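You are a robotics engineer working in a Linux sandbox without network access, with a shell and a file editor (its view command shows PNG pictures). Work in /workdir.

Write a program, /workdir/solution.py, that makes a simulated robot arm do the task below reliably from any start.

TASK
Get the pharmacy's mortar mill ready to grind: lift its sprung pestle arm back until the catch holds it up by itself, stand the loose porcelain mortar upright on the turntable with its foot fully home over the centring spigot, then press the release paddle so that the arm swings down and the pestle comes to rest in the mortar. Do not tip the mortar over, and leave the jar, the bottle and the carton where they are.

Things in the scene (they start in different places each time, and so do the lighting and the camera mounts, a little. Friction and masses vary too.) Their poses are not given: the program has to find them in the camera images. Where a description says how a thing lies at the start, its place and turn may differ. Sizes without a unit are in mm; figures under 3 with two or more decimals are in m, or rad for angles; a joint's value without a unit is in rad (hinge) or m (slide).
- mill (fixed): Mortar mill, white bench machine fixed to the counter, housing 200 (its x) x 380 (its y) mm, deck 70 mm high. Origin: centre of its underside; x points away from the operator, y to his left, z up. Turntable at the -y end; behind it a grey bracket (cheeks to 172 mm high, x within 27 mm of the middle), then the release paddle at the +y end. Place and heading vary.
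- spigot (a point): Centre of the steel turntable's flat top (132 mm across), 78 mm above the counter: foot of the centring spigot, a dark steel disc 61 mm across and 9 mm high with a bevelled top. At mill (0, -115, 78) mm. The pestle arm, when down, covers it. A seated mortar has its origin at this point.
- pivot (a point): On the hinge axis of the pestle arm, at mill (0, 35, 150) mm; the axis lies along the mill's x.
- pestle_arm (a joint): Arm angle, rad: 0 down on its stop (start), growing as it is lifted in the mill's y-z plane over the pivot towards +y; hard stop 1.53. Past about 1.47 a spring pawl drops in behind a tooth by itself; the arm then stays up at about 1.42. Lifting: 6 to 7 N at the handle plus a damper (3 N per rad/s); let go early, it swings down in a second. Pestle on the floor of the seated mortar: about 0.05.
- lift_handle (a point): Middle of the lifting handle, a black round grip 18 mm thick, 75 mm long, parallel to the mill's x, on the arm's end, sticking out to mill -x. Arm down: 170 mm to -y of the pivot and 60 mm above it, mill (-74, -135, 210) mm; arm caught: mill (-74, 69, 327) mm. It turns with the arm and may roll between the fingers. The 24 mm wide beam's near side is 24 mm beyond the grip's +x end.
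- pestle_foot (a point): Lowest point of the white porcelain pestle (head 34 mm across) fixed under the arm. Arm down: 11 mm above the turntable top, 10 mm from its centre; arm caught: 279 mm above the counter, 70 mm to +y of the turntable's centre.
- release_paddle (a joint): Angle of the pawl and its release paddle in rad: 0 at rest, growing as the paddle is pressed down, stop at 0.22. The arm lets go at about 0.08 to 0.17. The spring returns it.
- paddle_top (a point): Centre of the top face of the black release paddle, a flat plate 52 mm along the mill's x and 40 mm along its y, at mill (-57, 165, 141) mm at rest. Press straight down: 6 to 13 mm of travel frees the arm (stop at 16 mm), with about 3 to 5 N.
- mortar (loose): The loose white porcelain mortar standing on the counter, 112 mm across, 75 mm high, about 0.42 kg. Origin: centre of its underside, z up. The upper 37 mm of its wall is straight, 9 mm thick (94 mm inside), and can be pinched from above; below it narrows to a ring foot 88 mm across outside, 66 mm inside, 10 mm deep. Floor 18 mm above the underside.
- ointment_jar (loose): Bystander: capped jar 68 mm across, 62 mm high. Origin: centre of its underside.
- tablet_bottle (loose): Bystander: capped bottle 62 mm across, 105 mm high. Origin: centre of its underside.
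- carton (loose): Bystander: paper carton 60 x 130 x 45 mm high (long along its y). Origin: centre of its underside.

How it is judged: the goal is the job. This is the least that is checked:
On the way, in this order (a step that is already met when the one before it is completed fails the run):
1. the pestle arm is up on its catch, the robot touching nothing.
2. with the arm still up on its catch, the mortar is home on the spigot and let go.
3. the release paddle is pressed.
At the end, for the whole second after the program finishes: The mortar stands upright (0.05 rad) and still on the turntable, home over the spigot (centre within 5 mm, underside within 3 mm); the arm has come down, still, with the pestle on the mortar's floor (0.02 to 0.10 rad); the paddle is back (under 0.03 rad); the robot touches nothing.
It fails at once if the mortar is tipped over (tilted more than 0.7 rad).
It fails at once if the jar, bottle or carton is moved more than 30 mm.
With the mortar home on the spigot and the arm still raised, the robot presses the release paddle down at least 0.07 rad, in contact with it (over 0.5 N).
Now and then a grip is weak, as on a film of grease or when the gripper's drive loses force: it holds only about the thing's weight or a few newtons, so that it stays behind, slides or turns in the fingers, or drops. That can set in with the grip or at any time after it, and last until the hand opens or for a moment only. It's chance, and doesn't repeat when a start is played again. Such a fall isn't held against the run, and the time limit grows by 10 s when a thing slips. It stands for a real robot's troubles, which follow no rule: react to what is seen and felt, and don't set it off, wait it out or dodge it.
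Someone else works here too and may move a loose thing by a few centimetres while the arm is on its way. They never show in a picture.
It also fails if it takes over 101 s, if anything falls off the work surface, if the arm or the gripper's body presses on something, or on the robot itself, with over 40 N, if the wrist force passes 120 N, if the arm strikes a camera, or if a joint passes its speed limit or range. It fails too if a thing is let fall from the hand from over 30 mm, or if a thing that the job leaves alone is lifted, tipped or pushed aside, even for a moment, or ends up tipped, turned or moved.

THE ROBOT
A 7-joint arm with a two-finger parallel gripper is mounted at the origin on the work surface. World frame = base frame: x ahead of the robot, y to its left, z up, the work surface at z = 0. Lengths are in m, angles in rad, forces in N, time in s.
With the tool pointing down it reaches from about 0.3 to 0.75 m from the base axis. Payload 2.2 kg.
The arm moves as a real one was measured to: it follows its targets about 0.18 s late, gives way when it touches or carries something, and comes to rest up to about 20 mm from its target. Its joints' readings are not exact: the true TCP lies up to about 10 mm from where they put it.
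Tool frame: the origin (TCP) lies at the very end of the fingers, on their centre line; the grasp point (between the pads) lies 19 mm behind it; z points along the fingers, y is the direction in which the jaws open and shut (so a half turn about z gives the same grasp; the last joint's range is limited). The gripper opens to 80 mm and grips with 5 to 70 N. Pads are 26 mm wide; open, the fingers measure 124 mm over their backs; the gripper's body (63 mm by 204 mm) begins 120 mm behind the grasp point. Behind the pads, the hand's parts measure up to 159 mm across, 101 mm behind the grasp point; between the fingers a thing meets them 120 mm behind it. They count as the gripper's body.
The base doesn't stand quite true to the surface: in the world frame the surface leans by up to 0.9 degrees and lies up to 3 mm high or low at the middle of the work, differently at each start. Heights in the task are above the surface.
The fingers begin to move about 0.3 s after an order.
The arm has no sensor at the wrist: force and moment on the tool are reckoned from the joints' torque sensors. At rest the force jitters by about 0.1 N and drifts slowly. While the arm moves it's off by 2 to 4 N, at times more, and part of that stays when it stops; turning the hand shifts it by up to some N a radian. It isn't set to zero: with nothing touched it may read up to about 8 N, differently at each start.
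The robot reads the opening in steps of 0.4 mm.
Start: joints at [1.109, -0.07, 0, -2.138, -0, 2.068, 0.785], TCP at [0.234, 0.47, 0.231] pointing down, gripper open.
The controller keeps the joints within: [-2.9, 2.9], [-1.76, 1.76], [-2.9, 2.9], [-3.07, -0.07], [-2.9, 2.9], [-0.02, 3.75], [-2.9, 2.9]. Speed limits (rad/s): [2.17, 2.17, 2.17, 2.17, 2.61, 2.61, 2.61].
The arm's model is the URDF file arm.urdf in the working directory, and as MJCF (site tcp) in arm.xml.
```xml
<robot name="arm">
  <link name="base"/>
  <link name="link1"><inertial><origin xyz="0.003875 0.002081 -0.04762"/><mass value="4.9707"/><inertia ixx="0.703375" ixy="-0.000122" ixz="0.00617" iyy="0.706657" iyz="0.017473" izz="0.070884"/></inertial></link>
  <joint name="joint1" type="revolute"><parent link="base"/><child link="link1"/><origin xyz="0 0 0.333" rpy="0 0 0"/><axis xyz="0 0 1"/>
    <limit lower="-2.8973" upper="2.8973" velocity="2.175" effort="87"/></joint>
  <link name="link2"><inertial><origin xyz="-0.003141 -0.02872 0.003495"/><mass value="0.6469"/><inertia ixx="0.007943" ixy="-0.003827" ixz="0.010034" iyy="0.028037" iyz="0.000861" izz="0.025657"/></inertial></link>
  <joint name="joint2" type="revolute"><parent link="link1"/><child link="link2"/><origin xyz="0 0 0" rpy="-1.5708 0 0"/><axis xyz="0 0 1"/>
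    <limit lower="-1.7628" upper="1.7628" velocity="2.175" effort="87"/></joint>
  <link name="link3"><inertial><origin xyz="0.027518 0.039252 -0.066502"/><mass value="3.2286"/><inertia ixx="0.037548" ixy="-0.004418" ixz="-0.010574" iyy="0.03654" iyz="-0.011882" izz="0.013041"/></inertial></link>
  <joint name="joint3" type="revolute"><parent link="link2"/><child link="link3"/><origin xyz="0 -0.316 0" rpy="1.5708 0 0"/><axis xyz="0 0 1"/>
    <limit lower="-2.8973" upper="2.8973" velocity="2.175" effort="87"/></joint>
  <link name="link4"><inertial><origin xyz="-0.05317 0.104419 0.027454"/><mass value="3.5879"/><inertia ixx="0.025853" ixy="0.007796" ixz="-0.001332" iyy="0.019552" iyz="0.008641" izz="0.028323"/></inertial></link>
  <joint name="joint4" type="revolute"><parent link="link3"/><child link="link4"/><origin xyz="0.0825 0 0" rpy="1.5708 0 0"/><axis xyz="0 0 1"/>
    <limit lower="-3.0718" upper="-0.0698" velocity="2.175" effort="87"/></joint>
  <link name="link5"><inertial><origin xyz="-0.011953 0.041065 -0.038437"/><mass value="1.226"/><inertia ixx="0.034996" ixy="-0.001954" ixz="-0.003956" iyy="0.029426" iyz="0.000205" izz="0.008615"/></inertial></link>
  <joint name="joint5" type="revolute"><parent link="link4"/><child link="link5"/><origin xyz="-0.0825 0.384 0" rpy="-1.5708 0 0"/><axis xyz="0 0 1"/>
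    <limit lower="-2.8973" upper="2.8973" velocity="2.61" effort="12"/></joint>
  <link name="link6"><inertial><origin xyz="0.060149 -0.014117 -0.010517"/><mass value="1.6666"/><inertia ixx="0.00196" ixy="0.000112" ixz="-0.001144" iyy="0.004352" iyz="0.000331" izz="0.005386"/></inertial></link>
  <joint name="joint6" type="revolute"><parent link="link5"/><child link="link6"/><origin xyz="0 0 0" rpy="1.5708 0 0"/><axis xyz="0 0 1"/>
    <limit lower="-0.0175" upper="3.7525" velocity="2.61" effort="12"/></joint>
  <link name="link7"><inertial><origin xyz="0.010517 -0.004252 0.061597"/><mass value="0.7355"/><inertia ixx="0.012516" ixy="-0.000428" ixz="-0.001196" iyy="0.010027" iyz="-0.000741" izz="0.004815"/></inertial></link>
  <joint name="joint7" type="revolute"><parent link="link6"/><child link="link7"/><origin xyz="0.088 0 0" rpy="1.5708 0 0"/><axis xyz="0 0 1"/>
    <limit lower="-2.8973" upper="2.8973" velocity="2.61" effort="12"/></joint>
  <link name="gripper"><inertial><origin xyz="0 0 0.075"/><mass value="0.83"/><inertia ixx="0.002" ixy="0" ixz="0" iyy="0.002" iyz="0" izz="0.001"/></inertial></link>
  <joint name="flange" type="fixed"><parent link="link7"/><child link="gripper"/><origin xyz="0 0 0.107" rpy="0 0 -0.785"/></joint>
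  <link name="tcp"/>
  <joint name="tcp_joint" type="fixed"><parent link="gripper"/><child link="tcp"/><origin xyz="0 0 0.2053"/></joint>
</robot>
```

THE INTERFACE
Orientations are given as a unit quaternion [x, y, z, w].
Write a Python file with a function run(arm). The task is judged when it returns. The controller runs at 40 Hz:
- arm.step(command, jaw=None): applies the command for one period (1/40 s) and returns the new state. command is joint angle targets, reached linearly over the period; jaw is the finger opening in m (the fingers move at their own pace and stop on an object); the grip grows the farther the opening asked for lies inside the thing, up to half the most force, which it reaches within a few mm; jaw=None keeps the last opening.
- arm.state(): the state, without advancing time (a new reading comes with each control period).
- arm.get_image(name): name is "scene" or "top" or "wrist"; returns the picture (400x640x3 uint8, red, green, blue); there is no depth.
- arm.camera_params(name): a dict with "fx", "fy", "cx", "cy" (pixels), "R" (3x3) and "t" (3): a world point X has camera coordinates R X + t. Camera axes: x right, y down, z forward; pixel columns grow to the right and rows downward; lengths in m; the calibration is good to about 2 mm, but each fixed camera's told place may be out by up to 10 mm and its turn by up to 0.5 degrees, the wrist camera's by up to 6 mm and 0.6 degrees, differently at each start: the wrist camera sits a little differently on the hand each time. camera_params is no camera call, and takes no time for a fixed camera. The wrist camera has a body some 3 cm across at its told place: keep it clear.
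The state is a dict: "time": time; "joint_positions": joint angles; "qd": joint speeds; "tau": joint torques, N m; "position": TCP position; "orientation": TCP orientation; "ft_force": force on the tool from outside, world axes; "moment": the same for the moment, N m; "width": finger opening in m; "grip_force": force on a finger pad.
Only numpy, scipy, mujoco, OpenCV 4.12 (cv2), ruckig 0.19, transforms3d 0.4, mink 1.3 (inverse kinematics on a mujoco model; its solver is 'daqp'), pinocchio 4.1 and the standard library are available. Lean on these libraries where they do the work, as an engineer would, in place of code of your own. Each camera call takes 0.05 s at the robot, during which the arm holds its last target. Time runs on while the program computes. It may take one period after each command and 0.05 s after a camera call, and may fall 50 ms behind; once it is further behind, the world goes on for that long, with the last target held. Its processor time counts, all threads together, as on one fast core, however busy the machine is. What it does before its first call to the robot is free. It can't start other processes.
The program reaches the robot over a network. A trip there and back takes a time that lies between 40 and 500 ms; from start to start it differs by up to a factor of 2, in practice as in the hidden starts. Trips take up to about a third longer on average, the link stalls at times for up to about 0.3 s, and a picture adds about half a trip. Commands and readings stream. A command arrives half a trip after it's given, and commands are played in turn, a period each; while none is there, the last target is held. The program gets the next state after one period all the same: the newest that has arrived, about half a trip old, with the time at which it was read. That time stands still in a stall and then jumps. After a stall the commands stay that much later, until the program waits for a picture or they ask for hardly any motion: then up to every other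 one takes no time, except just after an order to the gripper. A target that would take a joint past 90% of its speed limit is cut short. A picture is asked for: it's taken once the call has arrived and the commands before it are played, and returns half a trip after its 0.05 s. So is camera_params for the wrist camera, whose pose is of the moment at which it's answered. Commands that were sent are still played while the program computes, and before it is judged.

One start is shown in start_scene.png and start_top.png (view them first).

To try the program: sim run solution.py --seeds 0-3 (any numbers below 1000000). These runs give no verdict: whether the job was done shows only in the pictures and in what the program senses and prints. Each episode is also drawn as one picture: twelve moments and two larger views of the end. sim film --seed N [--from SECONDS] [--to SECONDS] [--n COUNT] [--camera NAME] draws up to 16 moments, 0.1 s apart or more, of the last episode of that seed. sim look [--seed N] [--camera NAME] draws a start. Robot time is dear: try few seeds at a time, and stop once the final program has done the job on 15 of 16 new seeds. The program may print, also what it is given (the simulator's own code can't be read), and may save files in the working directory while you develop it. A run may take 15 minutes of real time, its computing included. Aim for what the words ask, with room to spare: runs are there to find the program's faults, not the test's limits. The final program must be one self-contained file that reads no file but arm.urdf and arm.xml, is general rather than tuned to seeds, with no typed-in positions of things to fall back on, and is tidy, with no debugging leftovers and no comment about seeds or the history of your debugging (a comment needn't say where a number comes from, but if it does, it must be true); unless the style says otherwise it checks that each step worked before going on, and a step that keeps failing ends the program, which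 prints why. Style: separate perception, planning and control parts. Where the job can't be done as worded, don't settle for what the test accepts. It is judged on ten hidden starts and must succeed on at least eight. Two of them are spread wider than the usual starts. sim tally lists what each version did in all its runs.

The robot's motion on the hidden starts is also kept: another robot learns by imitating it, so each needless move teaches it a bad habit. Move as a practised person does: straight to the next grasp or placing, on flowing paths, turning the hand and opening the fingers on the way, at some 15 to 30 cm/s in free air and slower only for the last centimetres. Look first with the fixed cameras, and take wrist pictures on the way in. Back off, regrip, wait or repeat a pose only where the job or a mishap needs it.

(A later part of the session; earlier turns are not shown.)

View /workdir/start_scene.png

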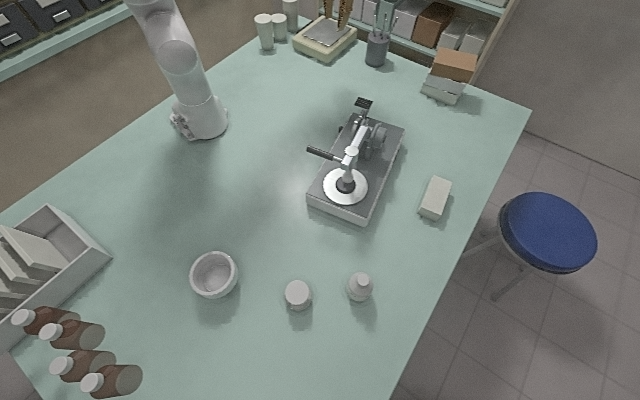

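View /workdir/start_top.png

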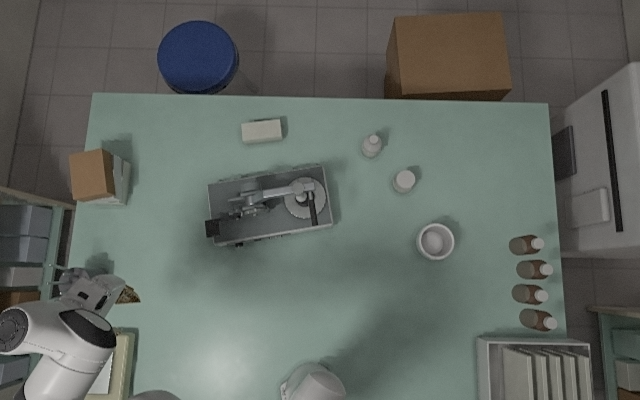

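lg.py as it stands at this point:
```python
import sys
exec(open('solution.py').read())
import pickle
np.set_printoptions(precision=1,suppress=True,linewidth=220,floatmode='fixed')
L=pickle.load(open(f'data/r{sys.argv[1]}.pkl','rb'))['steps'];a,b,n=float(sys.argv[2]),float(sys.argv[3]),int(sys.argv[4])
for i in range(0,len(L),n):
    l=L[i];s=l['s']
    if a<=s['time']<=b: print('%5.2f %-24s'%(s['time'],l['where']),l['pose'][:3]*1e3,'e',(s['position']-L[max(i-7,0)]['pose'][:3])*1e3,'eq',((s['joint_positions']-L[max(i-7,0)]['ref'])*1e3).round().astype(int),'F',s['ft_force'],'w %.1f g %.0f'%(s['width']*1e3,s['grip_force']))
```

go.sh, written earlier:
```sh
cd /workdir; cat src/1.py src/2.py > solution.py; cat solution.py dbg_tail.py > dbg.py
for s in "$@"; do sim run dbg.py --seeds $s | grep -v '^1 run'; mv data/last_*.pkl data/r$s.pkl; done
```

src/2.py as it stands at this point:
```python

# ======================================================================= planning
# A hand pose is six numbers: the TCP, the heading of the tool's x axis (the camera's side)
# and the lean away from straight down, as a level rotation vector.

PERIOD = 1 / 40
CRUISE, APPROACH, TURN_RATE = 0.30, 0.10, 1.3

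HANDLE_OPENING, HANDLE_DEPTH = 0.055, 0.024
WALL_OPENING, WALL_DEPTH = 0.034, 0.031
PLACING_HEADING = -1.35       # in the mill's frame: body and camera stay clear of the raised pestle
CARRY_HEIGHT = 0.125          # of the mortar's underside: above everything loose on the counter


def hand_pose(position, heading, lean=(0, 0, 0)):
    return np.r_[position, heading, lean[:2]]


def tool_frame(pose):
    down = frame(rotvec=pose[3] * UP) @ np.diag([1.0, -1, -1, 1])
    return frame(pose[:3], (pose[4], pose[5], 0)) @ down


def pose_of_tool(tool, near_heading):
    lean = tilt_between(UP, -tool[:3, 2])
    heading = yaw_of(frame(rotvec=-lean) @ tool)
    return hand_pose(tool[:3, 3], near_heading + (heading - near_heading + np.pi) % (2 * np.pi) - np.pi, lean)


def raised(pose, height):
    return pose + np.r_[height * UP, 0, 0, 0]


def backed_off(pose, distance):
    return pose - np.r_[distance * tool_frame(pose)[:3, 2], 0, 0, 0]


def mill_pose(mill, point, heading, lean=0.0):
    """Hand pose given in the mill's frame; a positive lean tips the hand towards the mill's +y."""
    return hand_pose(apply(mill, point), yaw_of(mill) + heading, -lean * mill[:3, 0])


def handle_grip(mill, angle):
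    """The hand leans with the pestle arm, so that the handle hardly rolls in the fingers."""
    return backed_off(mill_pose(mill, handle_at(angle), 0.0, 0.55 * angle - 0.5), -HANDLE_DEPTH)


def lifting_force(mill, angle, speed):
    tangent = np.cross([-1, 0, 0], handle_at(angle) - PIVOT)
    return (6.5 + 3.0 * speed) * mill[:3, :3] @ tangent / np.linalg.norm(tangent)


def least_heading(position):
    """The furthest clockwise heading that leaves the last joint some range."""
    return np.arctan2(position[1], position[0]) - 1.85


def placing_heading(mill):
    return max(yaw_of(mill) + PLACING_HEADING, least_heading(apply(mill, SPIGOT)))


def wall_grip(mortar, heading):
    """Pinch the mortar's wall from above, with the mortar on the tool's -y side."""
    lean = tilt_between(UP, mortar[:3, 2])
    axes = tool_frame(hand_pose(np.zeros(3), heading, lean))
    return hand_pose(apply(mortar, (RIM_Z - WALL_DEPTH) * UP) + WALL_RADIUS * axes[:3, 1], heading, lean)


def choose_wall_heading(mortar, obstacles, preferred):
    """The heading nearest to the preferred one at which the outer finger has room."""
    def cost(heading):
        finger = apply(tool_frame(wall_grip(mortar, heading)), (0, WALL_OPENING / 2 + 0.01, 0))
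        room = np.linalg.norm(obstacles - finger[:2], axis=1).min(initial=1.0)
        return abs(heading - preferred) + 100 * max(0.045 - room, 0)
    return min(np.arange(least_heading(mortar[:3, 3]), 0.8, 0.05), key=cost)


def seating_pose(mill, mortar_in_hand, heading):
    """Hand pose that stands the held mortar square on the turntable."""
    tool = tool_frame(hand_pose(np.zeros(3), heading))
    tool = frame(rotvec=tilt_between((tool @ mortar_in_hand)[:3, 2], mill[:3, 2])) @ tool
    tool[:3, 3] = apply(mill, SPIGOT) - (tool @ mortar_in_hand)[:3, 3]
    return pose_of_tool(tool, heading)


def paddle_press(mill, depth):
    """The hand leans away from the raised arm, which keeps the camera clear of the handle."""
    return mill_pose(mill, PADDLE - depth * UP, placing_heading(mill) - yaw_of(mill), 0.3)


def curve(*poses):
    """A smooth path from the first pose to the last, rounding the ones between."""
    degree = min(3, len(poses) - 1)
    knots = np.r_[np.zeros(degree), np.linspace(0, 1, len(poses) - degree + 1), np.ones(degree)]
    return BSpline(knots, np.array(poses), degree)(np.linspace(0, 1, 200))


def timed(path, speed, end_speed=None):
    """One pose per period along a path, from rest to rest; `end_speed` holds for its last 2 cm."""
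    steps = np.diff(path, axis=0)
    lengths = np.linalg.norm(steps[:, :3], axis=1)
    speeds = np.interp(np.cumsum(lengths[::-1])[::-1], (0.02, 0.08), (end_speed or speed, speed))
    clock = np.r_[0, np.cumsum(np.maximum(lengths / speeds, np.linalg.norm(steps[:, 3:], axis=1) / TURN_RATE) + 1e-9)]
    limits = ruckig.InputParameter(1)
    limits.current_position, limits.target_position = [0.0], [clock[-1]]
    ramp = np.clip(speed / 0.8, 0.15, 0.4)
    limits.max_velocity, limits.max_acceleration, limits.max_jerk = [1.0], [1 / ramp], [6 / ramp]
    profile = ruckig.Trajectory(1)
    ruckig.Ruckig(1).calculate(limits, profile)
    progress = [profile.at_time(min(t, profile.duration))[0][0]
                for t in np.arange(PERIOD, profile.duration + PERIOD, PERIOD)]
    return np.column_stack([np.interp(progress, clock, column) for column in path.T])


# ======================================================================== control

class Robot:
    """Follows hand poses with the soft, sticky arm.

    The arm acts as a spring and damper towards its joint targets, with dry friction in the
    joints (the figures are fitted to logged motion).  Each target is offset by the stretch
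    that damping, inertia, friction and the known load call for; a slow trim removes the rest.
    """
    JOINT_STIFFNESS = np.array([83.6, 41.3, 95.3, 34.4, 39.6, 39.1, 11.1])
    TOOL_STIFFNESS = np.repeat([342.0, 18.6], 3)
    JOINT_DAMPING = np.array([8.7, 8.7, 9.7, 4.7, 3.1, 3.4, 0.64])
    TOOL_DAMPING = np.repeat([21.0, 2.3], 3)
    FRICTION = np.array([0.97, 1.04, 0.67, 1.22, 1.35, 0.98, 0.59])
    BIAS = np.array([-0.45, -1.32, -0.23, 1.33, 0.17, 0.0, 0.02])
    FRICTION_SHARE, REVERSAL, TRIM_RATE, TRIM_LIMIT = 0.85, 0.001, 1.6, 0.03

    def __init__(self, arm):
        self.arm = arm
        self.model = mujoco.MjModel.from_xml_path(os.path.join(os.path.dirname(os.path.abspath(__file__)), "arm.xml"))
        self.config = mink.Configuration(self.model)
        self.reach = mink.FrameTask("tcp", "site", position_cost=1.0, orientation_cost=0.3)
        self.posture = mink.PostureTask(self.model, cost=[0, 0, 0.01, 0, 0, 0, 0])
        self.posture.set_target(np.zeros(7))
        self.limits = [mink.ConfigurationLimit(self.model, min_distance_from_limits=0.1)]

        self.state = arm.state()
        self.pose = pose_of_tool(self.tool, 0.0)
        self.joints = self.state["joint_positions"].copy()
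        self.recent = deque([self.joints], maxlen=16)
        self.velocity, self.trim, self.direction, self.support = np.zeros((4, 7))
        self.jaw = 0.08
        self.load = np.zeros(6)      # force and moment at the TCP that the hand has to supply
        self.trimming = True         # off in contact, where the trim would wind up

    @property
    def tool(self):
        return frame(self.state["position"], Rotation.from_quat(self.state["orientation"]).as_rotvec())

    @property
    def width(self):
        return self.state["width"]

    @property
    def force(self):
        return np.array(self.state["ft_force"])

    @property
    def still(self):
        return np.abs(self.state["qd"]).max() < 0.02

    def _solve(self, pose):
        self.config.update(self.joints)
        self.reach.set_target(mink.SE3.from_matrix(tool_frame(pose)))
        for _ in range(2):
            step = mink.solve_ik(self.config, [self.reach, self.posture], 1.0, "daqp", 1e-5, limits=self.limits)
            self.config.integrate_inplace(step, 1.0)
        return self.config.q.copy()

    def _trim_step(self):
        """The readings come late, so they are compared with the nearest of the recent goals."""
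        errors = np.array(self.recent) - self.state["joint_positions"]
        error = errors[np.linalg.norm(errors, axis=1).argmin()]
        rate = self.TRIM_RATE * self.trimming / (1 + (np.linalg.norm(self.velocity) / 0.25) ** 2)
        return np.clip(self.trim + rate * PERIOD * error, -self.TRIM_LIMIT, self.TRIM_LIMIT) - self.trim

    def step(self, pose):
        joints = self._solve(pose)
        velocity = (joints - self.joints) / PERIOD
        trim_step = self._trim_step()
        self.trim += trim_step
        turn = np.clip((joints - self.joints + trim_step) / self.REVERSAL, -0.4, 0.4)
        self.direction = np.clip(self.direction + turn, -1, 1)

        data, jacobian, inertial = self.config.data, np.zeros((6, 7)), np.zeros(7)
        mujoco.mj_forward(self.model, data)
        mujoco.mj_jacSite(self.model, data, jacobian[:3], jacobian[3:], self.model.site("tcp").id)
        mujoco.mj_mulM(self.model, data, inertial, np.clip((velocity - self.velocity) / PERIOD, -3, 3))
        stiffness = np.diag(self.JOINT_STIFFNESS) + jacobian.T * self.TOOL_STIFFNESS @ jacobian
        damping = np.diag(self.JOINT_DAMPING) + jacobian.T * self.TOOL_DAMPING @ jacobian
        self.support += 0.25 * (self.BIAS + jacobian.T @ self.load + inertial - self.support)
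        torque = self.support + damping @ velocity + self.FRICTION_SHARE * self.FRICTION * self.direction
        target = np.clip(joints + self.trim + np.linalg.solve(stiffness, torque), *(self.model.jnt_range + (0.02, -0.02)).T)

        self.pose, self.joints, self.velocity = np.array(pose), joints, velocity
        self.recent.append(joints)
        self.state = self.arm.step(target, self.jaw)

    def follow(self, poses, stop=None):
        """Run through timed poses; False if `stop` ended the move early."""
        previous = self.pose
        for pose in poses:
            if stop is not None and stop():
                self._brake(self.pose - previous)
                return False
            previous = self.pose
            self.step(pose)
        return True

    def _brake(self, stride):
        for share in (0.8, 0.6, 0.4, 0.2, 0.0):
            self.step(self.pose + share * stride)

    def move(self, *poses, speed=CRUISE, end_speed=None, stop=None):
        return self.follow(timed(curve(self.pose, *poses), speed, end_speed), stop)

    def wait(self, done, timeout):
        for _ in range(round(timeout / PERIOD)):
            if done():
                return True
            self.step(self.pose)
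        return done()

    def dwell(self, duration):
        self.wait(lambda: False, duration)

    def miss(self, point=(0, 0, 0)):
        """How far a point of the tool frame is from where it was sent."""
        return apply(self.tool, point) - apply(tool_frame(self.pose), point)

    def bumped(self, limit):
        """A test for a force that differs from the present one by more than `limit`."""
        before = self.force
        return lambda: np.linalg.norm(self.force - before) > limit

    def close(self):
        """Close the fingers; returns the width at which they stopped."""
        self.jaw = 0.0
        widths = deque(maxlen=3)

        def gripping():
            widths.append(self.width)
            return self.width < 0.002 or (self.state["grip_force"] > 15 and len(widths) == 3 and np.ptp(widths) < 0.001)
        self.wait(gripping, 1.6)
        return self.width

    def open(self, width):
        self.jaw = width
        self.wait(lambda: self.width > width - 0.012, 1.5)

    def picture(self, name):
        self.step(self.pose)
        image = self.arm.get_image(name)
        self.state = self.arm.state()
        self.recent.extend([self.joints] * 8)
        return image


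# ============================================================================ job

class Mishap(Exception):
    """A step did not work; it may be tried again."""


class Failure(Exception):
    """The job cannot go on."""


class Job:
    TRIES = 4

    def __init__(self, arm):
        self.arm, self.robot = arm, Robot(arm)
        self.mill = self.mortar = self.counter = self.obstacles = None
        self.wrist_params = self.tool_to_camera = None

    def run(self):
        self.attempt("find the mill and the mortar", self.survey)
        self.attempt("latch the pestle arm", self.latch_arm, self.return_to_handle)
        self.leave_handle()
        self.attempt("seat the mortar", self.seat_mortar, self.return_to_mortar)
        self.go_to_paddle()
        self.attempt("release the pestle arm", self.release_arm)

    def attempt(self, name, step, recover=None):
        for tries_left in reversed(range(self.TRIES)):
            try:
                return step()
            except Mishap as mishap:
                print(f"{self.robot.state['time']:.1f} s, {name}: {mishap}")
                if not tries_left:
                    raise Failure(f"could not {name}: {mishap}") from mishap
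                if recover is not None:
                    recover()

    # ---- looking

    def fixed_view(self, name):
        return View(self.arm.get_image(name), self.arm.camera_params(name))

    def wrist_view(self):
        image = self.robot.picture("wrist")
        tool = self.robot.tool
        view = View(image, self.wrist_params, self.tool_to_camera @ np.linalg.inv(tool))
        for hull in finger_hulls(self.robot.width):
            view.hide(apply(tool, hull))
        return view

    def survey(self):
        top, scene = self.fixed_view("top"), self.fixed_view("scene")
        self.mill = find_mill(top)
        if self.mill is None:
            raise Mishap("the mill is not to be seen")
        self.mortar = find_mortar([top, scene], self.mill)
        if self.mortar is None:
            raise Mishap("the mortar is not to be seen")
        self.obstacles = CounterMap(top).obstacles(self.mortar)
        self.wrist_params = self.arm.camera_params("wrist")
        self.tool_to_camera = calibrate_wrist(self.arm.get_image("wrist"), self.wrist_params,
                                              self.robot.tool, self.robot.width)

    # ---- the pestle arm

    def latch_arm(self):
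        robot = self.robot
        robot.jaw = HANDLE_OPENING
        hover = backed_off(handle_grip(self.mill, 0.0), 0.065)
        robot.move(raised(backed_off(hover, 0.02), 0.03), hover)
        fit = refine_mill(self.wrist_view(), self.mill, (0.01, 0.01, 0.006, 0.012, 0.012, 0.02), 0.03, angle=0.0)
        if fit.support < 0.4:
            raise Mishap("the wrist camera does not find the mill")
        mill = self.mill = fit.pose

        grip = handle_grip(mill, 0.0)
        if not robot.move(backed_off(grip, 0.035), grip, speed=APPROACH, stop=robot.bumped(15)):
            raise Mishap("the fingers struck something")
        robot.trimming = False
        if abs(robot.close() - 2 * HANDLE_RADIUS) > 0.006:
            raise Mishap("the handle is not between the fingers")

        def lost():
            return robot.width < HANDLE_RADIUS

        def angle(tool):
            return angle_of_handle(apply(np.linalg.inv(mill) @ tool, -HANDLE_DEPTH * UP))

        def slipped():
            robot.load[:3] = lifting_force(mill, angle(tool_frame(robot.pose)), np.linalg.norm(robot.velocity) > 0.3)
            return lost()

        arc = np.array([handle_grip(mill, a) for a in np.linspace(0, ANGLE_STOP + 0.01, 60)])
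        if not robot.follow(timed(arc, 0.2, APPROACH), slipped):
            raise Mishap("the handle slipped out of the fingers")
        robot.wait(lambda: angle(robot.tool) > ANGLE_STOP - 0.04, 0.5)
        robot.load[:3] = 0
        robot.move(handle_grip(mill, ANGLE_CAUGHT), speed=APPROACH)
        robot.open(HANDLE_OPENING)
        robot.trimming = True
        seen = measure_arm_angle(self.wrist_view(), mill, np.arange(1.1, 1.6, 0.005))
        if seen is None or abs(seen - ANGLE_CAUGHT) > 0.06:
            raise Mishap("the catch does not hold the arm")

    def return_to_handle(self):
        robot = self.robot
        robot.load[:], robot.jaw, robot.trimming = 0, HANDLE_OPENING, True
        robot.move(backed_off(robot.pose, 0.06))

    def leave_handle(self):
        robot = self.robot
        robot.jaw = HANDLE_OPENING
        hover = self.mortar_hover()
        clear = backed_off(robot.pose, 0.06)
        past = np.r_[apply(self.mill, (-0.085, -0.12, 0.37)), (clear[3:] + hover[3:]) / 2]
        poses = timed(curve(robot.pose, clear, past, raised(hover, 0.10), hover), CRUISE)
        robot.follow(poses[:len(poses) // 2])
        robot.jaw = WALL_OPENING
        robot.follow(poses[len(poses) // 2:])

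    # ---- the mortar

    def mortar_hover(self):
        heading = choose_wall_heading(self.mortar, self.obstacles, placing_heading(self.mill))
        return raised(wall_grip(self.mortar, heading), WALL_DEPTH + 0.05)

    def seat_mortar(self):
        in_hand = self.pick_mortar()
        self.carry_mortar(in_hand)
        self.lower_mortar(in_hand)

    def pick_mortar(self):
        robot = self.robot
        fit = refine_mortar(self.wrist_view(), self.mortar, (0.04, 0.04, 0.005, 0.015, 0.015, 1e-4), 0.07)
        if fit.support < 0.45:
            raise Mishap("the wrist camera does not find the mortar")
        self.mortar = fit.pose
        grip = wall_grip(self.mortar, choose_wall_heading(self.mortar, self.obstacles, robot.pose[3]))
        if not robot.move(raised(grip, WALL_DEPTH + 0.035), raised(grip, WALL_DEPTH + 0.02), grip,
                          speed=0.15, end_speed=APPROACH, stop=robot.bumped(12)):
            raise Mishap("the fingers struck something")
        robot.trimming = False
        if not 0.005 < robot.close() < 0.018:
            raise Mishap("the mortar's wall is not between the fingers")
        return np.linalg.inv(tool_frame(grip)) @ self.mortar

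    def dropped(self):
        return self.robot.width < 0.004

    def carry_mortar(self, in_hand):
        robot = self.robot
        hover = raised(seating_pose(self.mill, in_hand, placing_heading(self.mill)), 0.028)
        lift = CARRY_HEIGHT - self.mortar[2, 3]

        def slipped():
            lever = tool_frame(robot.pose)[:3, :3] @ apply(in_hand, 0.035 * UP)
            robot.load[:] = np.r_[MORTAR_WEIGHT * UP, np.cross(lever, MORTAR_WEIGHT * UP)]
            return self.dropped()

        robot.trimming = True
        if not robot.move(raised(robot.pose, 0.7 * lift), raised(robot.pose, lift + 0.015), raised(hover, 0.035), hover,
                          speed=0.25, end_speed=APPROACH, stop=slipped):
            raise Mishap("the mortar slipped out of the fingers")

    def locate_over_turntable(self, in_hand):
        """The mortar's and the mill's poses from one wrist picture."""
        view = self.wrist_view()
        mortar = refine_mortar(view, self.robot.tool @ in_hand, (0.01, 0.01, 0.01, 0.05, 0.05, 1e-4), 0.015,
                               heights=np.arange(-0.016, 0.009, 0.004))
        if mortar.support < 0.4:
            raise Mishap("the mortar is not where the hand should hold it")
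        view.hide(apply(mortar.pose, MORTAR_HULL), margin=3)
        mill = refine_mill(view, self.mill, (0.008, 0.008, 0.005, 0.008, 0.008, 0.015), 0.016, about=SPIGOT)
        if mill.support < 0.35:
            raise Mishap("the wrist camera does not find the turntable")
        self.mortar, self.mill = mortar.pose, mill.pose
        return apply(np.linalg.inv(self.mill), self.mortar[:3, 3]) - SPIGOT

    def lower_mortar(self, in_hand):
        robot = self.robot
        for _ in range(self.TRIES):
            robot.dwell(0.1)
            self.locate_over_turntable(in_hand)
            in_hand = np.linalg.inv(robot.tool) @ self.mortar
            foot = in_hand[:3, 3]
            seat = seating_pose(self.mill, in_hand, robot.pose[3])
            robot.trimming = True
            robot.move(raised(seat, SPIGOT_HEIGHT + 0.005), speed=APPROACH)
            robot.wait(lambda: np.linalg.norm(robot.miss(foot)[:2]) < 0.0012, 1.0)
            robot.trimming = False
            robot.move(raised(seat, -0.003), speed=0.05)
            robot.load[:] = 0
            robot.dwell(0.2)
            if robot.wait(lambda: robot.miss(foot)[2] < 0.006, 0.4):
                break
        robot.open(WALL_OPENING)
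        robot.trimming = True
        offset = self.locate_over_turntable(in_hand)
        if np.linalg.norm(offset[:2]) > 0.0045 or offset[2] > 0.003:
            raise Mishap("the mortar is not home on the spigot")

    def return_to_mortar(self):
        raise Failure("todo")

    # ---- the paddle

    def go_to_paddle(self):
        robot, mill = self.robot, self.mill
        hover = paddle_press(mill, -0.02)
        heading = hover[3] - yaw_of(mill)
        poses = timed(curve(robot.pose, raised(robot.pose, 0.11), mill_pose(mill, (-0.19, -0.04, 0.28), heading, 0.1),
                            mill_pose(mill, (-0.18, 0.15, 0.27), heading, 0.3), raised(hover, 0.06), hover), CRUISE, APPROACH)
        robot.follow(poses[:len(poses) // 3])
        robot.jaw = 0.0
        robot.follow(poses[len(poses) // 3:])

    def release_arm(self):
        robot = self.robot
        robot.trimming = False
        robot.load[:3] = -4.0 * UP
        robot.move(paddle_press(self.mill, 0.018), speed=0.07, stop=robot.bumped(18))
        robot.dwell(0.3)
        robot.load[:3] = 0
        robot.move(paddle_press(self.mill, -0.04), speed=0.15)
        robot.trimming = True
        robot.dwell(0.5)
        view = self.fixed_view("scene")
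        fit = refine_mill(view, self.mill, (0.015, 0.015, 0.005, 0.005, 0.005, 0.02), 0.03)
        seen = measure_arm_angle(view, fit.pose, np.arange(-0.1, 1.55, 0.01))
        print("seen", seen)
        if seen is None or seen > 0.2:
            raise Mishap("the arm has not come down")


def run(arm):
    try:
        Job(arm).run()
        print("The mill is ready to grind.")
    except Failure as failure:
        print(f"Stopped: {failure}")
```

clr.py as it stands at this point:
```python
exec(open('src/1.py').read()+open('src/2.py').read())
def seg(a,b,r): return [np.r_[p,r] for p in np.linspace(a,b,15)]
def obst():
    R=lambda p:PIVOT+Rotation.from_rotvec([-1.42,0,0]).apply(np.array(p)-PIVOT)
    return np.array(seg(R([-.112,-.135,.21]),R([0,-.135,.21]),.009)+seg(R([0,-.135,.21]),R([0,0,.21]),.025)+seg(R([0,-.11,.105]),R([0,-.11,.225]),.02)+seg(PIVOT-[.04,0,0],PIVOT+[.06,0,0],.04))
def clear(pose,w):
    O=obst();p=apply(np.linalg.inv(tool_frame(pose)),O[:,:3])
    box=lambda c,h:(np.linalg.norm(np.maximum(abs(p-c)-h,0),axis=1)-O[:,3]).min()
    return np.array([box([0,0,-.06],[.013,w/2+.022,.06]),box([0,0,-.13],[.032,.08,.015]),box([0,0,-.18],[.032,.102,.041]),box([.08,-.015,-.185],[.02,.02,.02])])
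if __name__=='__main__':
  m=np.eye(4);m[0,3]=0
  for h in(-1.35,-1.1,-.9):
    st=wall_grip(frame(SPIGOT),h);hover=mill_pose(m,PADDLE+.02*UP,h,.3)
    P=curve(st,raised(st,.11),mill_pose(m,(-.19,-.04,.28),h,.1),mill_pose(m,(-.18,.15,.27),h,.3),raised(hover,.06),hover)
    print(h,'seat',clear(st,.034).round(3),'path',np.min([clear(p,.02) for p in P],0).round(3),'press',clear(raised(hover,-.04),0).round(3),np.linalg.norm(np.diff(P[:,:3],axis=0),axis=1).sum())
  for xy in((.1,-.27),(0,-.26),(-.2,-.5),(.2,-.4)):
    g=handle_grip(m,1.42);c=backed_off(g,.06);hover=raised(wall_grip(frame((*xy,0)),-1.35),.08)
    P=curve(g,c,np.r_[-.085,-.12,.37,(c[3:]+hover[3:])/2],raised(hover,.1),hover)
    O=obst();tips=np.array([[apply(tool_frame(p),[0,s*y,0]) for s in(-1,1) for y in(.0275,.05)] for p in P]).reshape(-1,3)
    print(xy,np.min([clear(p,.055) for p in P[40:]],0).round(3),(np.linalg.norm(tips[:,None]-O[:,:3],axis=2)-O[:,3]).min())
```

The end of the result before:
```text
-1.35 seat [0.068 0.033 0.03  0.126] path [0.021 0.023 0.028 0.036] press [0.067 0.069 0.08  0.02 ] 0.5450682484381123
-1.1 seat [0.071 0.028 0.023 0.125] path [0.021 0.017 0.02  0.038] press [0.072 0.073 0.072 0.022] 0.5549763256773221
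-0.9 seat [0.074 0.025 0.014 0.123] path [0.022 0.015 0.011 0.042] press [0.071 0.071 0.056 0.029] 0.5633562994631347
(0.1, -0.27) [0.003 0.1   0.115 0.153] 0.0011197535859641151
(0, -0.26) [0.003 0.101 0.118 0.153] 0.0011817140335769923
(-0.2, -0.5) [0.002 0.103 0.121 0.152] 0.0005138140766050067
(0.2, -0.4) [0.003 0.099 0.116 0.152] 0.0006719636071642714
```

```bash
cd /workdir; python - <<'E'
import re
s=open('src/2.py').read()
s=s.replace("clear = backed_off(robot.pose, 0.06)","clear = backed_off(robot.pose, 0.10)").replace("yaw_of(mill), 0.3)","yaw_of(mill), 0.38)").replace("heading, 0.3), raised","heading, 0.38), raised").replace("(-0.085, -0.12, 0.37)","(-0.085, -0.12, 0.38)")
open('src/2.py','w').write(s)
s=open('clr.py').read().replace("backed_off(g,.06)","backed_off(g,.10)").replace("h,.3)","h,.38)").replace("-.12,.37","-.12,.38")
open('clr.py','w').write(s)
E
python clr.py; bash go.sh 0; python lg.py 0 0 100 6
```

```text
-1.35 seat [0.068 0.033 0.03  0.126] path [0.021 0.022 0.028 0.05 ] press [0.07  0.078 0.09  0.035] 0.5450682484381123
-1.1 seat [0.071 0.028 0.023 0.125] path [0.021 0.016 0.02  0.051] press [0.075 0.082 0.084 0.036] 0.5549763256773221
-0.9 seat [0.074 0.025 0.014 0.123] path [0.022 0.015 0.011 0.055] press [0.073 0.079 0.068 0.043] 0.5633562994631347
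(0.1, -0.27) [0.029 0.119 0.129 0.178] 0.01531544741138595
(0, -0.26) [0.029 0.119 0.132 0.178] 0.015325031578909363
(-0.2, -0.5) [0.028 0.127 0.144 0.177] 0.015200448788759745
(0.2, -0.4) [0.028 0.123 0.134 0.178] 0.015239423033914483
seed 0: ran (19.71 s, 0.12 s of it while the program computed)
  peaks (forces smoothed over 0.04 s; joint_speed as a share of its limit): {'wrist_N': 14.3, 'joint_speed': 0.48}
  printed:
      3.3 refine_mill ([560.0, 96.2, -4.5, -3.5, 3.3, -246.3], np.float64(0.77))
      8.5 measure_arm_angle 1.4149999999999934
      11.3 refine_mortar ([660.9, -230.4, 0.9, -0.3, -1.1, 0.0], np.float64(0.68))
      15.6 refine_mortar ([527.9, -15.2, 98.1, 20.5, 15.1, -16.9], np.float64(0.72))
      15.6 refine_mill ([565.9, 97.1, -0.3, -2.7, 3.0, -240.6], np.float64(0.8))
         offset [-10.4  -3.4  20.1] tilt [23. 12.] qd 0.010
      18.4 refine_mortar ([537.1, -15.9, 81.4, 3.2, 10.5, -15.1], np.float64(0.75))
      18.4 refine_mill ([565.1, 97.8, -1.2, -5.5, 1.6, -239.2], np.float64(0.84))
         offset [-0.4 -2.5  3.9] tilt [9. 8.] qd 0.001
    18.4 s, seat the mortar: the mortar is not home on the spigot
    Stopped: todo
seed 0 drawn, picture: /workdir/pics/film_15_0.png
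 0.68 latch_arm:693            [233.6 469.4 228.4] e [ 0.0  0.0 -0.0] eq [0 0 0 0 0 0 0] F [ 2.7  3.3 -5.6] w 80.6 g 0
 0.82 latch_arm:693            [235.4 465.5 228.9] e [ 0.0  0.0 -0.0] eq [0 0 0 0 0 0 0] F [ 2.7  3.2 -5.6] w 80.6 g 0
 0.97 latch_arm:693            [243.5 447.4 231.2] e [-0.6  1.9 -0.6] eq [ 3  7  0  7 -1 -2 -2] F [ 2.4  4.0 -5.9] w 80.6 g 0
 1.12 latch_arm:693            [258.6 413.7 235.5] e [-0.2  7.3 -0.6] eq [ 5 19  0 20  6 -1 -6] F [ 2.5  5.7 -6.8] w 74.3 g 0
 1.27 latch_arm:693            [276.8 373.1 240.4] e [ 1.1 11.1  3.3] eq [  8  24  -3  33  10  -5 -12] F [ 3.0  4.5 -4.9] w 60.5 g 0
 1.43 latch_arm:693            [295.1 332.3 245.1] e [3.8 5.0 9.0] eq [  0   1  -6  21  12  -8 -14] F [ 4.1  4.5 -6.0] w 55.3 g 0
 1.57 latch_arm:693            [313.5 291.4 249.6] e [2.0 2.0 9.2] eq [  1  -9  -8  12  10 -10  -6] F [ 2.9  3.4 -5.0] w 54.9 g 0
 1.73 latch_arm:693            [332.0 250.6 253.8] e [-0.5  2.3  5.8] eq [ 6 -8 -8  6  8 -7  0] F [ 4.2  3.6 -6.4] w 54.9 g 0
 1.86 latch_arm:693            [350.4 209.8 257.6] e [-3.2  7.3  2.7] eq [24  2 -8  7  1 -2  9] F [ 5.4  2.4 -5.4] w 54.9 g 0
 2.02 latch_arm:693            [369.0 168.9 261.0] e [-1.4  5.5  1.7] eq [18  0 -8  2  3  3  9] F [ 4.6  3.2 -5.8] w 54.9 g 0
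 2.17 latch_arm:693            [387.6 128.0 263.7] e [-0.7  2.9  0.2] eq [10  0 -8 -2  6  3  6] F [ 6.3  2.7 -6.4] w 54.9 g 0
 2.33 latch_arm:693            [406.4  87.2 265.6] e [-3.7  2.3 -1.5] eq [ 11  -9  -8 -12   4   2   6] F [ 5.6  1.0 -5.1] w 54.9 g 0
 2.48 latch_arm:693            [425.4  46.4 266.0] e [-4.3  3.0 -2.3] eq [ 12  -8  -8 -13   3   2   5] F [ 6.1  0.4 -5.3] w 54.9 g 0
 2.62 latch_arm:693            [443.9   7.2 263.5] e [-4.0  3.7 -4.0] eq [ 13  -3  -7 -13   3   2   3] F [ 6.7 -0.2 -5.6] w 54.9 g 0
 2.77 latch_arm:693            [457.3 -19.4 256.5] e [-3.5  3.8 -5.5] eq [ 12   3  -6 -11   2   2   0] F [ 6.2 -0.3 -5.7] w 54.9 g 0
 2.92 latch_arm:693            [461.7 -26.1 247.2] e [-1.1 -0.1 -5.9] eq [ 5 13 -6 -1  0  0 -3] F [ 8.3 -2.6 -5.9] w 54.9 g 0
 3.08 wrist_view:667           [461.8 -25.9 246.0] e [ 0.2 -3.1 -4.3] eq [ 0 19 -6 11 -4 -7 -1] F [ 8.6 -1.8 -7.6] w 54.9 g 0
 3.42 latch_arm:700            [461.3 -25.5 243.8] e [ 0.8 -0.0  0.5] eq [-1  2  3  3 -2 -1  0] F [ 7.3 -1.7 -5.8] w 54.9 g 0
 3.58 latch_arm:700            [459.2 -23.2 232.3] e [0.2 0.0 1.3] eq [-2 -3  3  0  0  0  1] F [ 6.8 -1.1 -4.9] w 54.9 g 0
 3.72 latch_arm:700            [457.7 -19.1 218.0] e [-0.3 -1.1  2.5] eq [-6 -7  3 -1  1 -2  2] F [ 6.8 -1.9 -5.8] w 54.9 g 0
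 3.88 latch_arm:700            [457.5 -13.8 203.9] e [-1.5 -1.3 -0.4] eq [-7 -6  3 -8  3  3 -2] F [ 6.1 -2.2 -5.5] w 54.9 g 0
 4.03 latch_arm:700            [458.3  -7.9 190.9] e [-1.3 -0.9 -1.2] eq [-5 -3  3 -7  3  4 -2] F [ 6.0 -0.1 -5.0] w 54.9 g 0
 4.17 latch_arm:700            [458.9  -5.0 185.3] e [-0.9 -0.9 -0.4] eq [-5 -3  3 -4  2  2 -1] F [ 6.5 -0.4 -5.5] w 54.9 g 0
 4.32 latch_arm:703            [458.9  -4.9 185.1] e [-1.1 -0.1 -1.7] eq [-3  0  3 -5  2  3 -1] F [ 7.6 -0.6 -6.9] w 54.9 g 0
 4.47 latch_arm:703            [458.9  -4.9 185.1] e [-1.3 -0.3 -1.7] eq [-3 -1  2 -5  1  3 -1] F [ 7.1 -1.5 -6.4] w 54.9 g 0
 4.62 latch_arm:703            [458.9  -4.9 185.1] e [-1.3 -0.3 -1.7] eq [-3 -1  2 -5  1  3 -1] F [ 6.8 -1.5 -6.5] w 54.9 g 0
 4.77 latch_arm:703            [458.9  -4.9 185.1] e [-1.3 -0.3 -1.7] eq [-3 -1  2 -5  1  3 -1] F [ 6.9 -1.4 -6.5] w 45.8 g 0
 4.92 latch_arm:703            [458.9  -4.9 185.1] e [-1.3 -0.3 -1.7] eq [-3 -1  2 -5  1  3 -1] F [ 7.0 -1.3 -6.3] w 31.0 g 0
 5.08 latch_arm:703            [458.9  -4.9 185.1] e [-0.1  2.6 -0.7] eq [ 1 -1  2 -5 10  3 -2] F [ 2.8 -5.5  0.3] w 15.1 g 20
 5.22 latch_arm:717            [459.0  -4.7 185.9] e [-0.1  2.4 -0.6] eq [ 1 -1  2 -5 10  3 -3] F [ 4.6 -1.4 -3.7] w 14.8 g 35
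 5.36 latch_arm:717            [459.9  -1.2 196.5] e [-0.1  2.5 -0.8] eq [ 1 -1  2 -5 11  3 -5] F [ 4.8 -3.1 -7.7] w 14.8 g 35
 5.53 latch_arm:717            [462.7   9.8 220.3] e [-0.3  0.8 -3.2] eq [ 5  5  1 -1 -7  6 -3] F [  6.8  -4.3 -15.8] w 15.1 g 35
 5.67 latch_arm:717            [467.0  26.5 244.7] e [-0.1 -1.2 -3.0] eq [  8   2   2  -2 -24  11   4] F [  8.9  -5.7 -16.7] w 15.1 g 35
 5.83 latch_arm:717            [472.3  47.2 265.7] e [ 1.2 -1.3  1.0] eq [ 16  -7   3  -1 -42  13  22] F [  7.5  -6.7 -15.4] w 15.1 g 35
 5.97 latch_arm:717            [478.4  71.3 282.4] e [ 0.8 -6.6 -1.9] eq [  2  -5   3  -8 -35  16   5] F [  8.5 -10.8 -13.1] w 15.1 g 35
 6.12 latch_arm:717            [485.1  98.0 294.2] e [  0.2 -12.1  -2.8] eq [ -7  -1   3  -6 -41   6   1] F [  5.8 -12.4 -11.3] w 15.1 g 35
 6.28 latch_arm:717            [492.2 126.1 300.8] e [ -0.5 -17.7  -1.6] eq [-14   0   3  -2 -45  -9  -4] F [  5.0 -14.5  -6.9] w 15.1 g 35
 6.42 latch_arm:717            [498.3 150.4 302.1] e [ -0.5 -20.7   1.9] eq [-14  -3   2   1 -48 -22  -5] F [  4.0 -15.1  -1.9] w 15.1 g 35
 6.57 latch_arm:717            [503.1 169.3 300.5] e [  0.1 -20.8   5.8] eq [-14  -8   2   3 -43 -26  -8] F [  4.3 -13.8   0.8] w 15.1 g 35
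 6.72 latch_arm:717            [506.7 183.7 297.6] e [  1.5 -17.0   8.9] eq [-10  -9   2   7 -37 -26  -6] F [  6.5 -11.0   0.4] w 15.1 g 35
 6.88 latch_arm:717            [508.9 192.5 295.1] e [  3.1 -12.0  10.3] eq [ -4  -6   2  12 -35 -23  -2] F [ 6.2 -8.7  2.0] w 15.1 g 35
 7.03 latch_arm:717            [509.4 194.3 294.5] e [ 4.6 -6.9 10.4] eq [  1  -3   2  16 -31 -17   1] F [ 7.1 -9.2 -0.3] w 15.1 g 35
 7.17 latch_arm:721            [509.0 193.1 294.8] e [ 5.4 -4.2  9.9] eq [  2  -2   2  17 -27 -12   2] F [ 5.9 -7.3 -1.4] w 15.1 g 35
 7.33 latch_arm:721            [506.9 184.6 297.0] e [ 5.3 -5.9 10.6] eq [  4   0  -2  20 -28 -18   3] F [ 3.4 -5.4 -1.4] w 15.1 g 35
 7.47 latch_arm:721            [504.9 176.5 299.2] e [ 4.4 -7.3 10.7] eq [  0   0  -7  24 -14 -23  -2] F [ 6.7 -4.9 -6.8] w 15.1 g 35
 7.62 latch_arm:722            [504.6 175.5 299.4] e [ 5.2 -2.1  8.4] eq [-6 -6 -8 14 12 -1 -8] F [ 9.6  2.3 -6.5] w 14.8 g 35
 7.77 latch_arm:722            [504.6 175.5 299.4] e [5.9 1.1 7.5] eq [-3 -6 -7 11 11  8 -6] F [11.8 -0.6 -3.5] w 14.8 g 35
 7.92 latch_arm:722            [504.6 175.5 299.4] e [5.9 0.9 7.5] eq [-3 -6 -7 11 11  8 -6] F [11.1 -0.1 -3.1] w 14.8 g 35
 8.07 latch_arm:722            [504.6 175.5 299.4] e [5.4 0.6 6.7] eq [-3 -6 -7  9 11  8 -6] F [ 8.2  0.0 -6.9] w 19.0 g 0
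 8.21 latch_arm:722            [504.6 175.5 299.4] e [ 3.2 -0.4  3.6] eq [-3 -6 -7  2 11  8 -6] F [ 8.1 -0.7 -6.8] w 32.4 g 0
 8.53 leave_handle:740         [504.6 175.5 299.4] e [ 2.3 -0.8  2.3] eq [-3 -6 -7 -1 11  8 -6] F [ 7.7 -1.0 -6.1] w 54.9 g 0
 8.69 leave_handle:740         [504.9 176.5 303.6] e [ 2.3 -0.9  2.3] eq [-3 -6 -7 -1 11  8 -6] F [ 7.6 -1.0 -6.1] w 54.9 g 0
 8.83 leave_handle:740         [505.6 179.7 323.3] e [ 1.0 -0.9  0.2] eq [-3 -6 -4 -7  7 10 -6] F [ 7.4 -1.5 -7.1] w 54.9 g 0
 8.99 leave_handle:740         [503.3 169.8 358.0] e [-2.3  1.3 -3.5] eq [  3  -3   0 -13   1   8  -2] F [ 6.2 -1.7 -7.6] w 54.9 g 0
 9.12 leave_handle:740         [497.6 129.5 373.9] e [-0.3  6.0 -7.4] eq [11  9  0 -8 -1 12 -3] F [ 6.6  1.0 -7.5] w 54.9 g 0
 9.29 leave_handle:740         [495.6  84.9 370.4] e [ 4.0  5.5 14.2] eq [  1   2   0  37  11 -14  -3] F [ 8.2 -2.1 -3.5] w 54.9 g 0
 9.44 leave_handle:740         [497.8  41.3 359.5] e [ 2.2 -5.0 18.9] eq [-16 -15  -2  28  12 -17 -15] F [ 4.3 -4.1 -4.6] w 54.9 g 0
 9.58 leave_handle:740         [504.6  -0.6 344.7] e [ 1.2 -1.9  9.8] eq [ -6  -6  -2  18   7 -12 -13] F [ 4.5 -4.3 -5.0] w 54.9 g 0
 9.73 leave_handle:740         [515.8 -40.6 327.5] e [-0.5  5.7  2.8] eq [ 13   4  -2  13   1 -14 -11] F [ 6.7 -5.4 -6.8] w 54.9 g 0
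 9.88 leave_handle:742         [530.2 -78.5 308.1] e [-4.5 11.8  3.4] eq [ 28  -7  -2   2  -3 -19  -6] F [ 4.1 -5.7 -4.9] w 54.9 g 0
10.04 leave_handle:742         [ 546.6 -114.3  286.2] e [-5.1 10.0  1.4] eq [ 22  -9  -2  -5  -4 -16  -5] F [ 3.8 -4.6 -5.9] w 54.9 g 0
10.18 leave_handle:742         [ 563.9 -147.5  261.2] e [-7.2 11.2 -0.2] eq [ 23 -14  -2 -14  -6 -16  -9] F [ 4.7 -6.3 -6.2] w 54.9 g 0
10.33 leave_handle:742         [ 581.1 -177.4  232.4] e [-7.2 10.7 -0.1] eq [ 20 -14  -2 -14  -6 -17 -10] F [ 4.3 -6.6 -5.4] w 45.1 g 0
10.48 leave_handle:742         [ 596.7 -202.5  198.6] e [-7.1 10.2  1.3] eq [ 18 -16  -2 -14  -6 -18 -10] F [ 3.5 -5.2 -6.1] w 34.8 g 0
10.63 leave_handle:742         [ 607.3 -218.5  161.5] e [-6.7  8.9  3.4] eq [ 15 -17  -2 -12  -6 -20  -9] F [ 4.1 -8.3 -5.5] w 34.1 g 0
10.79 leave_handle:742         [ 610.6 -223.3  135.1] e [-3.8  4.4  2.5] eq [  8  -7  -2  -1  -5 -19  -5] F [ 2.2 -8.3 -5.5] w 34.1 g 0
10.94 leave_handle:742         [ 610.9 -223.6  125.5] e [-0.6  0.8 -1.3] eq [  5   7  -2   9  -6 -12  -3] F [ 2.5 -7.3 -9.0] w 34.1 g 0
11.31 pick_mortar:762          [ 610.9 -223.6  125.0] e [ 1.8  0.7 -1.0] eq [ 4  6 -2  7 -1 -2 -1] F [ 1.4 -7.5 -8.1] w 34.1 g 0
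11.46 pick_mortar:762          [ 610.5 -225.2  121.0] e [2.0 0.0 1.8] eq [ 3  2 -2  8 -1 -4 -1] F [ 1.6 -7.5 -8.2] w 34.1 g 0
11.61 pick_mortar:762          [ 609.6 -228.4  104.7] e [0.7 0.6 2.3] eq [ 3 -1 -2  4  1 -6 -1] F [ 1.6 -6.5 -6.4] w 34.1 g 0
11.76 pick_mortar:762          [ 609.4 -229.4   85.9] e [-1.1  0.6  1.6] eq [ 2 -4 -2 -2  1 -4 -1] F [ 2.0 -8.2 -5.2] w 34.1 g 0
11.90 pick_mortar:762          [ 609.3 -229.6   69.3] e [-1.5  0.1 -1.7] eq [ 1  1 -2 -3  1  0 -1] F [ 4.4 -7.6 -7.4] w 34.1 g 0
12.06 pick_mortar:762          [ 609.3 -229.7   54.5] e [-1.1  0.3 -3.9] eq [ 1  6 -2 -1  1  3 -1] F [ 3.0 -7.1 -7.8] w 34.1 g 0
12.20 pick_mortar:762          [ 609.3 -229.7   45.8] e [-0.8  0.2 -1.2] eq [ 1  2 -2  0  1 -1 -1] F [ 2.8 -7.0 -6.9] w 34.1 g 0
12.36 pick_mortar:766          [ 609.3 -229.7   44.8] e [-0.8  0.2 -1.2] eq [ 1  1 -2 -1  1  0 -1] F [ 1.6 -5.8 -6.4] w 34.1 g 0
12.51 pick_mortar:766          [ 609.3 -229.7   44.8] e [-0.6  0.4 -0.7] eq [ 1  0 -1 -1  1  0 -1] F [ 1.7 -6.1 -6.0] w 34.1 g 0
12.66 pick_mortar:766          [ 609.3 -229.7   44.8] e [-0.4  0.7 -0.6] eq [ 1  0 -1 -1  1  0 -1] F [ 1.9 -6.1 -5.7] w 34.1 g 0
12.79 pick_mortar:766          [ 609.3 -229.7   44.8] e [-0.3  0.9 -0.6] eq [ 1  0 -1 -1  1  0 -1] F [ 2.0 -6.0 -5.8] w 29.9 g 0
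12.96 pick_mortar:766          [ 609.3 -229.7   44.8] e [-0.3  0.9 -0.6] eq [ 1  0 -1 -1  1  0 -1] F [ 2.0 -6.2 -5.7] w 14.1 g 0
13.11 carry_mortar:784         [ 609.3 -229.7   44.9] e [ 0.1  1.2 -0.6] eq [ 1  0  0 -1  1  1  1] F [ 2.4 -6.1 -4.9] w 7.7 g 34
13.24 carry_mortar:784         [ 609.3 -229.7   49.1] e [ 0.1  1.2 -0.6] eq [ 1  0  0 -1  1  1  1] F [ 2.4 -6.2 -5.5] w 7.7 g 34
13.41 carry_mortar:784         [ 609.3 -229.6   69.1] e [ 0.5  1.1 -1.7] eq [ 1  2  0 -2  1  5  1] F [  1.5  -5.9 -10.6] w 7.7 g 34
13.54 carry_mortar:784         [ 608.7 -228.5  103.7] e [ 0.2  1.1 -4.9] eq [ 1  8  0 -2  1  8  1] F [  1.8  -5.1 -12.1] w 7.7 g 34
13.71 carry_mortar:784         [ 604.2 -221.1  139.9] e [0.6 1.0 2.4] eq [ 0 -4  1  1  1 -3  0] F [  3.1  -8.2 -11.1] w 7.7 g 34
13.86 carry_mortar:784         [ 589.9 -196.9  163.3] e [1.4 0.9 7.1] eq [ -1 -10   2   3   1  -8  -1] F [ 2.2 -7.5 -8.2] w 7.7 g 34
14.00 carry_mortar:784         [ 571.3 -165.6  172.2] e [ 7.5 -3.5 11.5] eq [ -2  -1   4  25  -8 -10   0] F [ 3.6 -7.5 -7.1] w 7.7 g 34
14.15 carry_mortar:784         [ 552.2 -133.6  176.1] e [ 6.8  0.6 12.8] eq [  3  -6   5  23 -12 -16   5] F [ 2.4 -5.9 -9.1] w 7.7 g 34
14.31 carry_mortar:784         [ 533.1 -101.4  177.2] e [3.8 4.6 8.1] eq [  8  -9   5   8 -11  -8   8] F [ 1.9 -6.6 -9.7] w 7.7 g 34
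14.45 carry_mortar:784         [514.0 -69.2 175.3] e [3.7 1.3 5.8] eq [  2  -3   5  11 -10  -7   3] F [  2.6  -8.1 -10.0] w 7.7 g 34
14.60 carry_mortar:784         [498.7 -43.5 170.6] e [3.1 0.1 5.9] eq [ -1  -4   5  10 -10  -8   0] F [  2.6  -8.3 -10.4] w 7.7 g 34
14.76 carry_mortar:784         [488.7 -26.7 164.0] e [0.0 3.2 5.3] eq [  5 -11   5   1  -9  -8   5] F [  2.0  -6.3 -10.7] w 7.7 g 34
14.91 carry_mortar:784         [482.8 -16.8 155.6] e [-1.4  2.6  2.9] eq [ 3 -8  6 -1 -9 -7  5] F [  2.6  -7.6 -10.0] w 7.7 g 34
15.05 carry_mortar:784         [481.0 -13.8 148.1] e [-1.5 -0.0  1.1] eq [-2 -4  6  0 -9 -6  2] F [ 1.9 -7.4 -8.9] w 7.7 g 34
15.19 carry_mortar:784         [481.0 -13.7 146.1] e [-3.6 -1.2  0.6] eq [-5 -8  6 -6 -9 -6  2] F [ 1.3 -7.4 -8.7] w 7.7 g 34
15.34 lower_mortar:805         [481.0 -13.7 146.1] e [-4.2 -1.1 -1.4] eq [-6 -5  3 -8 -1 -3  1] F [ 2.0 -8.2 -9.6] w 7.7 g 34
15.70 lower_mortar:811         [481.8 -13.6 145.1] e [-2.9 -0.6 -0.7] eq [-5 -4  3 -6  4 -2  1] F [ 2.5 -8.0 -9.6] w 7.7 g 34
15.84 lower_mortar:811         [486.1 -13.0 140.2] e [-3.1 -0.3 -0.3] eq [-6 -5  3 -6  5 -3 -1] F [ 1.9 -8.5 -9.3] w 7.7 g 34
16.00 lower_mortar:811         [487.8 -12.8 138.2] e [-2.9  0.7 -0.2] eq [-1 -5  3 -6  0 -3  1] F [ 2.0 -6.6 -9.2] w 7.7 g 34
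16.15 lower_mortar:812         [487.8 -12.8 138.2] e [-1.8  2.8 -2.3] eq [ 3  2  3 -4  0  1  3] F [  2.2  -6.1 -10.4] w 7.7 g 34
16.29 lower_mortar:812         [487.8 -12.8 138.2] e [-0.9  2.5 -1.8] eq [ 3  3  2 -2  0  1  3] F [ 1.8 -6.6 -9.5] w 7.7 g 34
16.40 lower_mortar:812         [487.8 -12.8 138.2] e [-0.0  2.1 -1.1] eq [3 3 1 0 0 1 3] F [ 1.0 -6.7 -9.4] w 7.7 g 34
16.59 lower_mortar:812         [487.8 -12.8 138.2] e [ 0.9  0.8 -0.3] eq [ 3  3 -1  2  0  1  3] F [ 1.9 -6.4 -9.9] w 7.7 g 34
16.75 lower_mortar:814         [487.8 -12.8 137.1] e [ 1.4 -0.2  0.1] eq [ 2  3 -3  3  0  1  3] F [  1.6  -5.9 -10.1] w 7.7 g 34
16.90 lower_mortar:814         [487.8 -12.8 131.1] e [ 1.4 -1.2  0.9] eq [ 1  1 -3  4  0 -1  3] F [  2.3  -6.4 -10.1] w 7.7 g 34
17.04 lower_mortar:814         [487.8 -12.8 124.0] e [ 1.3 -1.4  5.3] eq [  0  -6  -3   8   0 -12   2] F [ 2.2 -6.3 -8.8] w 7.7 g 34
17.19 lower_mortar:814         [487.8 -12.8 121.2] e [ 0.8 -1.2  5.5] eq [  0  -9  -3   5   1 -12   2] F [ 1.9 -6.2 -8.9] w 7.7 g 34
17.34 lower_mortar:816         [487.8 -12.8 121.2] e [-0.0 -1.0  3.0] eq [ 0 -6 -3  2  1 -8  1] F [ 0.2 -7.5 -4.7] w 7.7 g 35
17.49 lower_mortar:819         [487.8 -12.8 121.2] e [ 0.4 -1.0  3.4] eq [ 0 -6 -3  2  1 -7  1] F [ 0.5 -7.0 -6.5] w 7.7 g 35
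17.64 lower_mortar:819         [487.8 -12.8 121.2] e [ 0.2 -1.0  3.2] eq [ 0 -6 -3  2  1 -7  1] F [ 0.9 -7.2 -5.9] w 7.7 g 35
17.79 lower_mortar:819         [487.8 -12.8 121.2] e [ 0.1 -1.0  3.2] eq [ 0 -6 -3  2  1 -7  1] F [ 0.7 -7.3 -5.2] w 7.7 g 35
17.95 lower_mortar:819         [487.8 -12.8 121.2] e [ 0.2 -1.0  3.1] eq [ 0 -6 -3  2  1 -6  1] F [ 1.8 -7.3 -6.6] w 8.4 g 12
18.09 lower_mortar:819         [487.8 -12.8 121.2] e [ 0.7 -0.9  2.1] eq [ 0 -4 -3  1  1 -1  1] F [ 2.3 -7.7 -6.3] w 20.1 g 0
```

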